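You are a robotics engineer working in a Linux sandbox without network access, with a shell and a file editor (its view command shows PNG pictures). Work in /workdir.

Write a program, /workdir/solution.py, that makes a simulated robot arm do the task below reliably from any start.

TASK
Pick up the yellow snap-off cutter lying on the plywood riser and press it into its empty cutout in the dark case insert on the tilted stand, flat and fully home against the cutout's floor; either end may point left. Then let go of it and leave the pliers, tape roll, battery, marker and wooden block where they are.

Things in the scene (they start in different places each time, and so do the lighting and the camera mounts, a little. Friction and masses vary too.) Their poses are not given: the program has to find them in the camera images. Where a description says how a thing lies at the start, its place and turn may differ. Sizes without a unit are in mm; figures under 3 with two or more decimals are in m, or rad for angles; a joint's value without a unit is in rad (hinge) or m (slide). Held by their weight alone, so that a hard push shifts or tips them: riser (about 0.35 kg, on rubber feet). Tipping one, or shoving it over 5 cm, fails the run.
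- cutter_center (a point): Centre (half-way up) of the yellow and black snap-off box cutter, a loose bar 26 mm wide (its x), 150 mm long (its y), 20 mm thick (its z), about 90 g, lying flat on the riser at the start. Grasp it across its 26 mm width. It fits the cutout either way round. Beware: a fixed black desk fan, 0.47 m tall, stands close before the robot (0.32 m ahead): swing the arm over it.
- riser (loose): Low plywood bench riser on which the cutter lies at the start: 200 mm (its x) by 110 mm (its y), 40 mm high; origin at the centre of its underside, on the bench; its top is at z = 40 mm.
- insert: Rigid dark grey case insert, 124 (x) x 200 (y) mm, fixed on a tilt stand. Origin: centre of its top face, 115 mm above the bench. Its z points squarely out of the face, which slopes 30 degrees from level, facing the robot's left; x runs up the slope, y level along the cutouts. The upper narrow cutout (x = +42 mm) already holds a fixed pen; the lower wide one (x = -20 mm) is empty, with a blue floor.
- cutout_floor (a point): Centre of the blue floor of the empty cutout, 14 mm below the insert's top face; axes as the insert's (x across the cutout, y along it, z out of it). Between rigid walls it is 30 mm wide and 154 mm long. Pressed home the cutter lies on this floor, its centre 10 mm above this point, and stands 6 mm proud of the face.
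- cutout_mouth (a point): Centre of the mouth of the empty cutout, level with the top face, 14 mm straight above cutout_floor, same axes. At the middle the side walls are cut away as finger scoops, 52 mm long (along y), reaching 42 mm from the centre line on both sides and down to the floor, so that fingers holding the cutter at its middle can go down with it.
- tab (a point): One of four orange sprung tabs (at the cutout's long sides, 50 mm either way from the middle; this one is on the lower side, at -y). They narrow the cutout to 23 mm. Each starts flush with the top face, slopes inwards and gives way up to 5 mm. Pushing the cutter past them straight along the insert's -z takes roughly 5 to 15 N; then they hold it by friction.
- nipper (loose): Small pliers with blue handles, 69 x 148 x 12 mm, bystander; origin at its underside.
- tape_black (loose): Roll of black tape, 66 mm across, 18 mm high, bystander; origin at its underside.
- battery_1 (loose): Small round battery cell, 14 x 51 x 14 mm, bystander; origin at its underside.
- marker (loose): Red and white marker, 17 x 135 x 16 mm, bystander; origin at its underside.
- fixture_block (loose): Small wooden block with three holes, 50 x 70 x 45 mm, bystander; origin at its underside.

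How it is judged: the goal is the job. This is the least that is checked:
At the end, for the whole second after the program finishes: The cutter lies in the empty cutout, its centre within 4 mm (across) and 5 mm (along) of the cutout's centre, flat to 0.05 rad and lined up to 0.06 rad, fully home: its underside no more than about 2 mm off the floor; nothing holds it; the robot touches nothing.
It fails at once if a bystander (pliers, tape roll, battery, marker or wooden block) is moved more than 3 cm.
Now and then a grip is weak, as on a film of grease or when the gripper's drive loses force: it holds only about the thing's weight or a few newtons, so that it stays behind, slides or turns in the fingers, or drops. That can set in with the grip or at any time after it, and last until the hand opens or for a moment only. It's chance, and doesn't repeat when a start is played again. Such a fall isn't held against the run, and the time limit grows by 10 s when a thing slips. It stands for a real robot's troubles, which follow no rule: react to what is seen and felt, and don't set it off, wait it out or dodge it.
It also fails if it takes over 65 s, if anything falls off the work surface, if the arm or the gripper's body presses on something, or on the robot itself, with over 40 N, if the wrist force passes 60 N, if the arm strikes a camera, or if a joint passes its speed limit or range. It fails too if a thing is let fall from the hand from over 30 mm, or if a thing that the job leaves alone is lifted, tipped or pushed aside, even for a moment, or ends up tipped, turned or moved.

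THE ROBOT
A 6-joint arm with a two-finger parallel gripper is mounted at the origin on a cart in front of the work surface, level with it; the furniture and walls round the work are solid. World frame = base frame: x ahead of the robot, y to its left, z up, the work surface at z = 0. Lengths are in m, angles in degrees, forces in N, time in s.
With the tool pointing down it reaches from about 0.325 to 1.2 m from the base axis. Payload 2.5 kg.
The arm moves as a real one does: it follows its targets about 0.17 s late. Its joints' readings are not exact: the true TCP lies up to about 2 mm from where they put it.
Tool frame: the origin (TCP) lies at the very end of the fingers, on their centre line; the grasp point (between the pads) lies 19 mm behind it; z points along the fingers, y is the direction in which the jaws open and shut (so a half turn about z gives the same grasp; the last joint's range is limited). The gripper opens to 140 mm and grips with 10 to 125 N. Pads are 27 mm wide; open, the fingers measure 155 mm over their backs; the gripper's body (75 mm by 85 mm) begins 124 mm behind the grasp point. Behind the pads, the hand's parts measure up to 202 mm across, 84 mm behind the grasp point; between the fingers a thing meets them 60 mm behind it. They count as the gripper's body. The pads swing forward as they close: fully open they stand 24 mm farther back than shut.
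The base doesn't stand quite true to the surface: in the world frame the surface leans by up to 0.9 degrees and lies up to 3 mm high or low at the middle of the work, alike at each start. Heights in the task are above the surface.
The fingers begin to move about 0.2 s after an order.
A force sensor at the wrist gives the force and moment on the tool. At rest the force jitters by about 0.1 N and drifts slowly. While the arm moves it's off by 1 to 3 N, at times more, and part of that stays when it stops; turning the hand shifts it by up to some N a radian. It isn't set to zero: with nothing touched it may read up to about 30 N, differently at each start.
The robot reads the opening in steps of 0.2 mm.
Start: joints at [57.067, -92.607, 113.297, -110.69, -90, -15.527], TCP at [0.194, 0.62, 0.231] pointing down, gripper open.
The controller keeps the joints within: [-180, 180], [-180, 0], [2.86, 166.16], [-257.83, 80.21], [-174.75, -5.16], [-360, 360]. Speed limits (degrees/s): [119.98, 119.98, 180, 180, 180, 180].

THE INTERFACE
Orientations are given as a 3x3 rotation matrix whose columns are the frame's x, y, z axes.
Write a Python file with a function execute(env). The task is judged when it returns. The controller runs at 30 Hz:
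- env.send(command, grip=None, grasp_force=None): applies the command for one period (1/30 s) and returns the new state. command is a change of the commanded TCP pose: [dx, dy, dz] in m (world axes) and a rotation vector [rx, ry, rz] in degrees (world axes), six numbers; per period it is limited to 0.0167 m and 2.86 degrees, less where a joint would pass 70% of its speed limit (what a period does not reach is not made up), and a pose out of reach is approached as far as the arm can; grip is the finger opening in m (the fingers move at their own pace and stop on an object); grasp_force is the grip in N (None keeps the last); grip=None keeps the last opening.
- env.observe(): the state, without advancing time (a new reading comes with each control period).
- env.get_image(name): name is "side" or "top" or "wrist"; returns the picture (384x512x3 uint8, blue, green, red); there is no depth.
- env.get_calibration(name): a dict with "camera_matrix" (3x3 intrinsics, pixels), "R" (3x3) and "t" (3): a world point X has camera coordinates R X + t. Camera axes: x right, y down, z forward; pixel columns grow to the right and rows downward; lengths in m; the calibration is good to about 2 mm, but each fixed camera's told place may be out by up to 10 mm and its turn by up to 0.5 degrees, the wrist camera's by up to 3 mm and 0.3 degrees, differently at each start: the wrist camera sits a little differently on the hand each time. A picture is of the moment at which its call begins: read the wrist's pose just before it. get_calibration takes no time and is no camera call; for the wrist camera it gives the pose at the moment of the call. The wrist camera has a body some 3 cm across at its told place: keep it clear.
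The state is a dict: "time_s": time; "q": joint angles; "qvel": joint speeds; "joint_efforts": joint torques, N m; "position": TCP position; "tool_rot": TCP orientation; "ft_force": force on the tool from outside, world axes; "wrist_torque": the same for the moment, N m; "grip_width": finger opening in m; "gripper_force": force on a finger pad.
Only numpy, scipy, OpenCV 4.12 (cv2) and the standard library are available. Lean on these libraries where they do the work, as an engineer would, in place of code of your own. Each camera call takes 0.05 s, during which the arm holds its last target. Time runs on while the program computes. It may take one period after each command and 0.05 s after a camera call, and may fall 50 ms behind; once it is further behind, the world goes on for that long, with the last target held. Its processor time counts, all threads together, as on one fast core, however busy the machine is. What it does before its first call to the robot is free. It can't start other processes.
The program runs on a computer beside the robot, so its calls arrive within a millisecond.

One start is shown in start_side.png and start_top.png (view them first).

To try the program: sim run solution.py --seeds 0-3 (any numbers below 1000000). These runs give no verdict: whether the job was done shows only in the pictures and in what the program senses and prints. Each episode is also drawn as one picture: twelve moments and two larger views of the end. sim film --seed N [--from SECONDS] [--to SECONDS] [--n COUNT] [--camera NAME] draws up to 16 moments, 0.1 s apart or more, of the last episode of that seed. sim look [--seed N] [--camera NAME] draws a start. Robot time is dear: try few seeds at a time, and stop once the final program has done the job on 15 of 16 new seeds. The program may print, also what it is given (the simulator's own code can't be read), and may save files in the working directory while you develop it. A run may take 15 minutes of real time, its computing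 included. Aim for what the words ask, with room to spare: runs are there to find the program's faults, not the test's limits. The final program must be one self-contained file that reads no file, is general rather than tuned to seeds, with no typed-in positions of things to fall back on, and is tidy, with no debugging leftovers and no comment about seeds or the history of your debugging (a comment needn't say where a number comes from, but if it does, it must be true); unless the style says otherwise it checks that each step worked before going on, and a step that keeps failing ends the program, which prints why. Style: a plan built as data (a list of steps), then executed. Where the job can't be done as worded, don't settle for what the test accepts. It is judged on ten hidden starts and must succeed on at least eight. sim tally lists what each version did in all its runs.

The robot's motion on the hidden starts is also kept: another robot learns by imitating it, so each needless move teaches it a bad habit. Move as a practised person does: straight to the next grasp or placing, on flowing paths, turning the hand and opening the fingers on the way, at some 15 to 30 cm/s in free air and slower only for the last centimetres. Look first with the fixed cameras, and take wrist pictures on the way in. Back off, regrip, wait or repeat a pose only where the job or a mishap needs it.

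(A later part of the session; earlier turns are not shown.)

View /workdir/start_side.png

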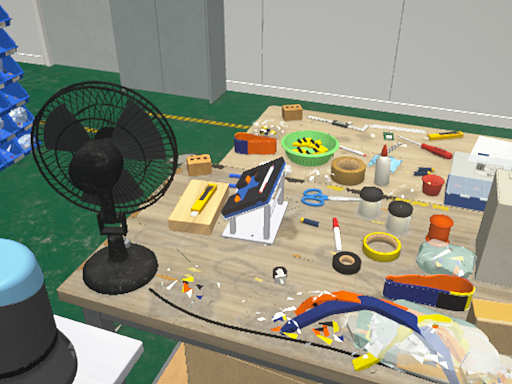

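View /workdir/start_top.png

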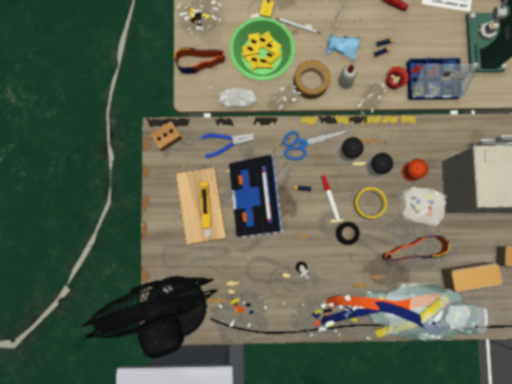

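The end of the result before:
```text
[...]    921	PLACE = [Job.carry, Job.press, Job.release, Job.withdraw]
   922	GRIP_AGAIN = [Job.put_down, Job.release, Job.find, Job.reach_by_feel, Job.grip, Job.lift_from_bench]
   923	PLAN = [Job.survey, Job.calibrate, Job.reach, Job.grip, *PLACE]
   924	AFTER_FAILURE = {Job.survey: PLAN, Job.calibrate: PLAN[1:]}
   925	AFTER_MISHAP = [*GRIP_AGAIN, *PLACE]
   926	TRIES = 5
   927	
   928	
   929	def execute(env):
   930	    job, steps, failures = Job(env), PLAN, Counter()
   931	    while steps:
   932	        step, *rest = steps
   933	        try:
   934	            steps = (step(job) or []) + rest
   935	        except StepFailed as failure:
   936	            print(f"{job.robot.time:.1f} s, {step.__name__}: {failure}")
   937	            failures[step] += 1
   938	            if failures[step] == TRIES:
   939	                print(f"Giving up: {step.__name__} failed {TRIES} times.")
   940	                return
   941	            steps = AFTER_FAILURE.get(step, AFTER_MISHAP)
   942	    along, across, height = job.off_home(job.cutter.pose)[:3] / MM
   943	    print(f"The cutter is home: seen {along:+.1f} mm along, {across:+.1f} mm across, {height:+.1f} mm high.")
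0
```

```bash
cd /workdir && md5sum solution.py && sim run solution.py --seeds 200-207 2>&1 | tail -60
```

```text
b93b596173f41915c3844a29b016f290  solution.py
seed 200: ran (11.15 s)
  peaks (forces smoothed over 0.04 s; joint_speed as a share of its limit): {'wrist_N': 27.81, 'joint_speed': 0.29}
  printed:
    The cutter is home: seen -0.6 mm along, +0.4 mm across, +0.1 mm high.
seed 201: ran (11.45 s)
  peaks (forces smoothed over 0.04 s; joint_speed as a share of its limit): {'wrist_N': 27.66, 'joint_speed': 0.26}
  printed:
    The cutter is home: seen -0.6 mm along, +0.4 mm across, -0.1 mm high.
seed 202: ran (11.48 s)
  peaks (forces smoothed over 0.04 s; joint_speed as a share of its limit): {'wrist_N': 28.08, 'joint_speed': 0.26}
  printed:
    The cutter is home: seen -0.7 mm along, +0.5 mm across, -0.2 mm high.
seed 203: ran (12.22 s)
  peaks (forces smoothed over 0.04 s; joint_speed as a share of its limit): {'wrist_N': 26.24, 'joint_speed': 0.25}
  printed:
    The cutter is home: seen -0.8 mm along, +0.6 mm across, -0.0 mm high.
seed 204: ran (11.62 s)
  peaks (forces smoothed over 0.04 s; joint_speed as a share of its limit): {'wrist_N': 25.73, 'joint_speed': 0.26}
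  printed:
    The cutter is home: seen -0.7 mm along, +0.5 mm across, -0.4 mm high.
seed 205: ran (15.29 s, 0.23 s of it while the program computed)
  peaks (forces smoothed over 0.04 s; joint_speed as a share of its limit): {'wrist_N': 31.65, 'joint_speed': 0.27}
  printed:
    5.2 s, carry: the grip has gone weak
    The cutter is home: seen -0.8 mm along, +0.4 mm across, -0.2 mm high.
seed 206: ran (11.38 s)
  peaks (forces smoothed over 0.04 s; joint_speed as a share of its limit): {'wrist_N': 24.75, 'joint_speed': 0.26}
  printed:
    The cutter is home: seen -0.6 mm along, +0.5 mm across, +0.1 mm high.
seed 207: ran (11.48 s)
  peaks (forces smoothed over 0.04 s; joint_speed as a share of its limit): {'wrist_N': 26.94, 'joint_speed': 0.29}
  printed:
    The cutter is home: seen -0.6 mm along, +0.3 mm across, -0.3 mm high.
seed 200 drawn, picture: /workdir/pics/film_95_200.png
seed 201 drawn, picture: /workdir/pics/film_95_201.png
seed 202 drawn, picture: /workdir/pics/film_95_202.png
seed 203 drawn, picture: /workdir/pics/film_95_203.png
seed 204 drawn, picture: /workdir/pics/film_95_204.png
seed 205 drawn, picture: /workdir/pics/film_95_205.png
seed 206 drawn, picture: /workdir/pics/film_95_206.png
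seed 207 drawn, picture: /workdir/pics/film_95_207.png
8 run
```

View /workdir/pics/film_95_205.png

View /workdir/pics/film_95_200.png

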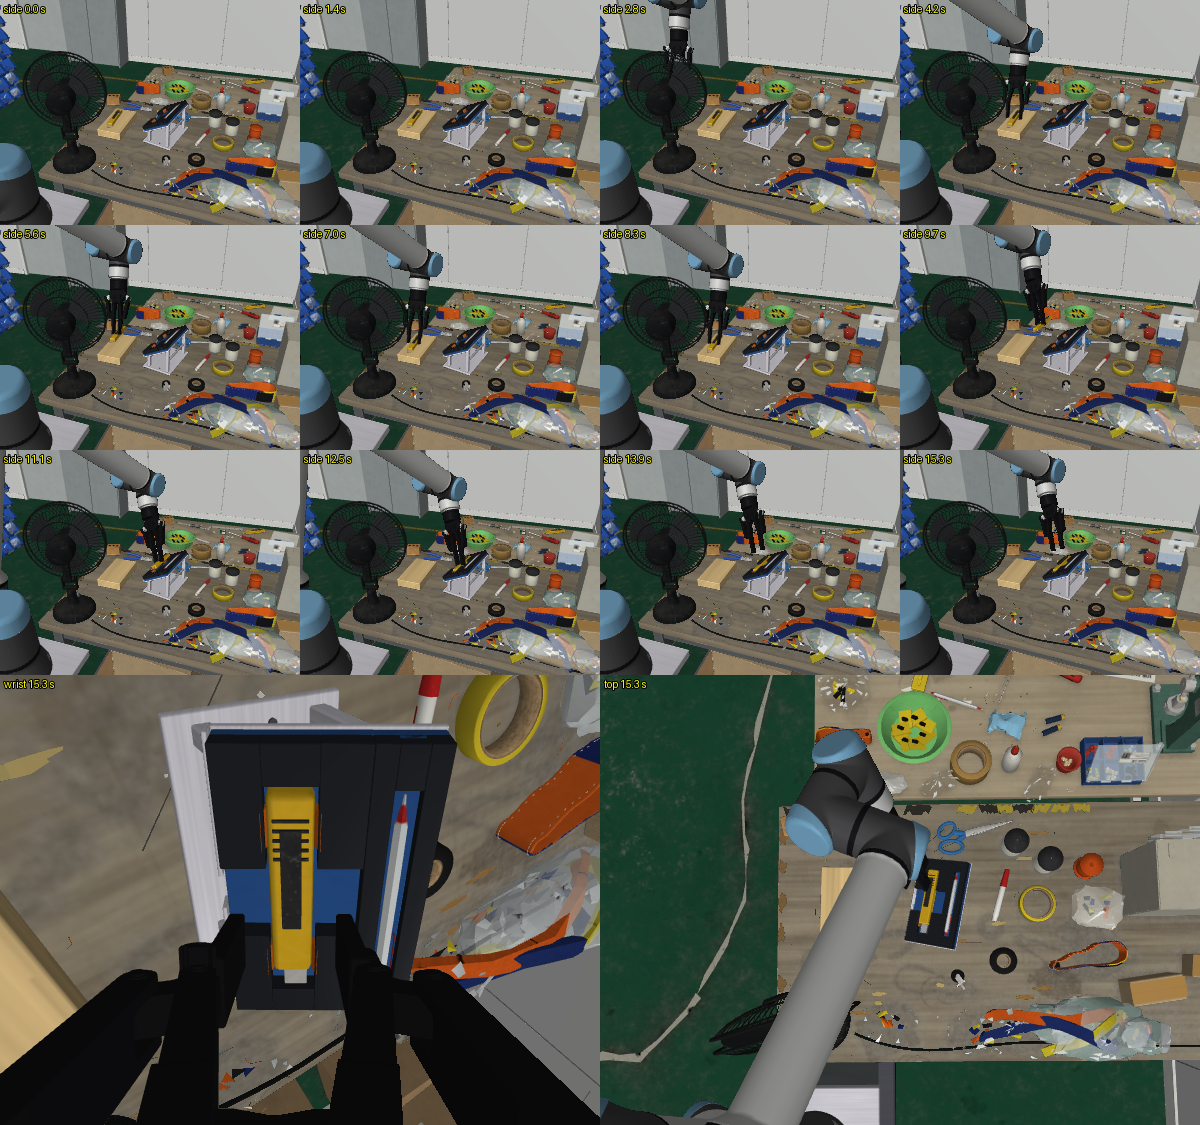

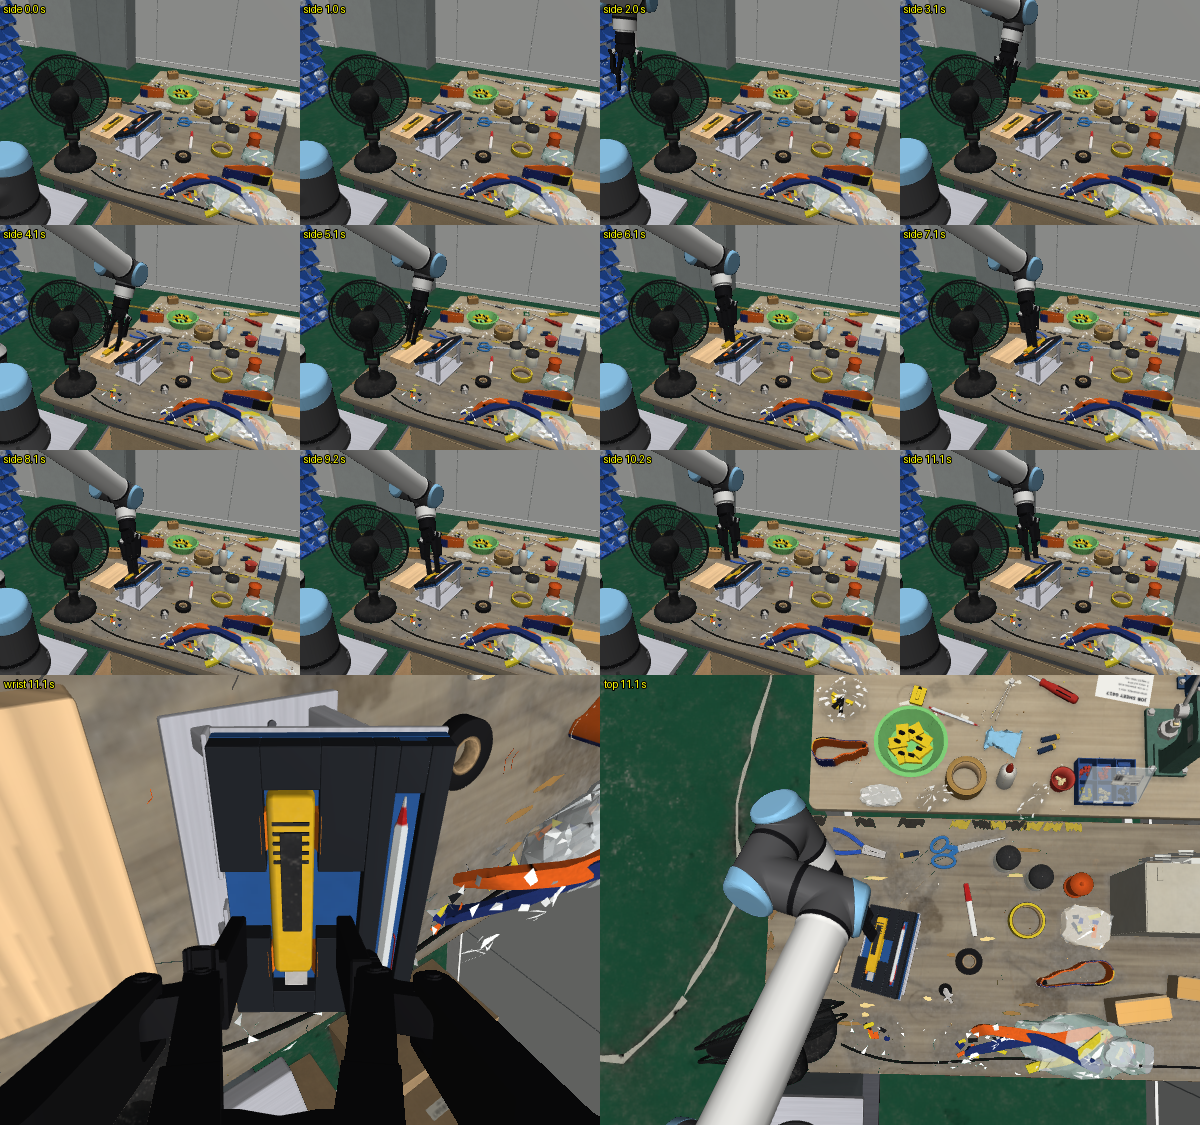

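```bash
cd /workdir && sim run solution.py --seeds 208-215 2>&1 | tail -60
```

```text
seed 208: ran (11.45 s)
  peaks (forces smoothed over 0.04 s; joint_speed as a share of its limit): {'wrist_N': 27.15, 'joint_speed': 0.27}
  printed:
    The cutter is home: seen -0.4 mm along, +0.5 mm across, -0.4 mm high.
seed 209: ran (11.68 s)
  peaks (forces smoothed over 0.04 s; joint_speed as a share of its limit): {'wrist_N': 25.61, 'joint_speed': 0.28}
  printed:
    The cutter is home: seen -0.6 mm along, +0.5 mm across, -0.5 mm high.
seed 210: ran (11.55 s)
  peaks (forces smoothed over 0.04 s; joint_speed as a share of its limit): {'wrist_N': 26.84, 'joint_speed': 0.29}
  printed:
    The cutter is home: seen -0.7 mm along, +0.5 mm across, +0.2 mm high.
seed 211: ran (11.32 s)
  peaks (forces smoothed over 0.04 s; joint_speed as a share of its limit): {'wrist_N': 28.83, 'joint_speed': 0.25}
  printed:
    The cutter is home: seen +0.4 mm along, +0.3 mm across, +0.7 mm high.
seed 212: ran (11.85 s)
  peaks (forces smoothed over 0.04 s; joint_speed as a share of its limit): {'wrist_N': 28.74, 'joint_speed': 0.31}
  printed:
    The cutter is home: seen -0.6 mm along, +0.2 mm across, +0.1 mm high.
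seed 213: ran (11.12 s)
  peaks (forces smoothed over 0.04 s; joint_speed as a share of its limit): {'wrist_N': 26.68, 'joint_speed': 0.26}
  printed:
    The cutter is home: seen -0.5 mm along, +0.5 mm across, -0.4 mm high.
seed 214: ran (11.42 s)
  peaks (forces smoothed over 0.04 s; joint_speed as a share of its limit): {'wrist_N': 27.93, 'joint_speed': 0.26}
  printed:
    The cutter is home: seen +0.8 mm along, +0.4 mm across, +0.5 mm high.
seed 215: ran (10.92 s)
  peaks (forces smoothed over 0.04 s; joint_speed as a share of its limit): {'wrist_N': 26.24, 'joint_speed': 0.25}
  printed:
    The cutter is home: seen -0.7 mm along, +0.4 mm across, +0.0 mm high.
seed 208 drawn, picture: /workdir/pics/film_103_208.png
seed 209 drawn, picture: /workdir/pics/film_103_209.png
seed 210 drawn, picture: /workdir/pics/film_103_210.png
seed 211 drawn, picture: /workdir/pics/film_103_211.png
seed 212 drawn, picture: /workdir/pics/film_103_212.png
seed 213 drawn, picture: /workdir/pics/film_103_213.png
seed 214 drawn, picture: /workdir/pics/film_103_214.png
seed 215 drawn, picture: /workdir/pics/film_103_215.png
8 run
```

```bash
cd /workdir && python3 -c "
import cv2,glob,numpy as np
t=[]
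for s in range(200,216):
    im=cv2.imread(glob.glob(f'pics/film_*_{s}.png')[0])[675:,100:550]
    im=cv2.resize(im,(340,340));cv2.putText(im,str(s),(5,25),0,0.8,(0,255,255),2);t.append(im)
cv2.imwrite('ends.png',np.vstack([np.hstack(t[i:i+4]) for i in range(0,16,4)]))
"; md5sum solution.py; sim tally
```

View /workdir/ends.png

```text
b93b596173f41915c3844a29b016f290  solution.py
versions 1-10: 22 runs
version 11, dev.py: 1 runs, on seeds 0; peak wrist force 25 N, highest fall 0 mm, largest shift of a thing to be left alone 0 mm
version 12, dev.py: 12 runs, on seeds 10-21; peak wrist force 38 N, highest fall 0 mm, largest shift of a thing to be left alone 16 mm
version 13, cap.py: 31 runs, on seeds 17,100-129; peak wrist force 0 N, highest fall 0 mm, largest shift of a thing to be left alone 0 mm
version 14, dev.py: 4 runs, on seeds 15,17,19,21; peak wrist force 28 N, highest fall 0 mm, largest shift of a thing to be left alone 0 mm
version 15, dev.py: 6 runs, on seeds 30-35; peak wrist force 29 N, highest fall 69 mm, largest shift of a thing to be left alone 4 mm
version 16, dev.py: 4 runs, on seeds 30,35-37; peak wrist force 22 N, highest fall 99 mm, largest shift of a thing to be left alone 2 mm
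version 17, dev.py: 2 runs, on seeds 38-39; peak wrist force 45 N, highest fall 0 mm, largest shift of a thing to be left alone 0 mm
version 18, dev.py: 1 runs, on seeds 30; peak wrist force 26 N, highest fall 0 mm, largest shift of a thing to be left alone 0 mm
version 19, dev.py: 1 runs, on seeds 38; peak wrist force 36 N, highest fall 0 mm, largest shift of a thing to be left alone 0 mm
version 20, dev.py: 1 runs, on seeds 30; peak wrist force 26 N, highest fall 51 mm, largest shift of a thing to be left alone 10 mm
version 21, dev.py: 2 runs, on seeds 35,37; peak wrist force 9 N, highest fall 112 mm, largest shift of a thing to be left alone 0 mm
version 22, solution.py as it stands: 16 runs, on seeds 200-215; peak wrist force 32 N, highest fall 0 mm, largest shift of a thing to be left alone 0 mm
```

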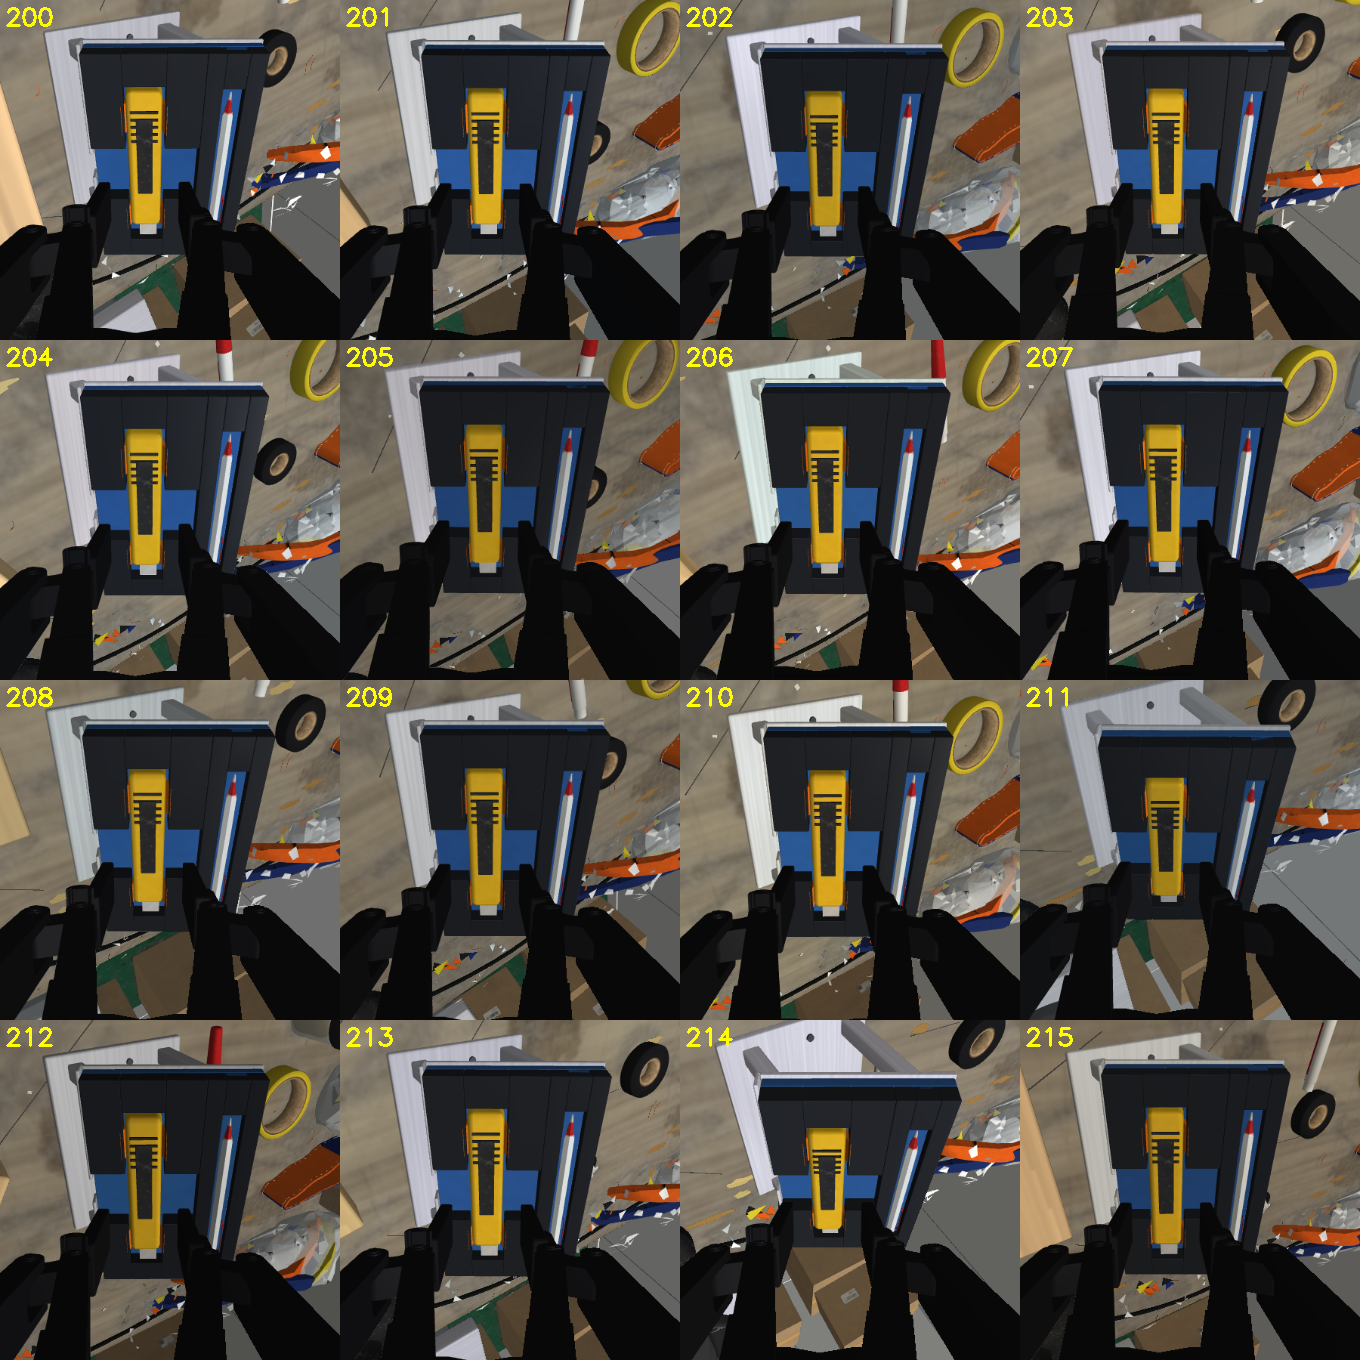

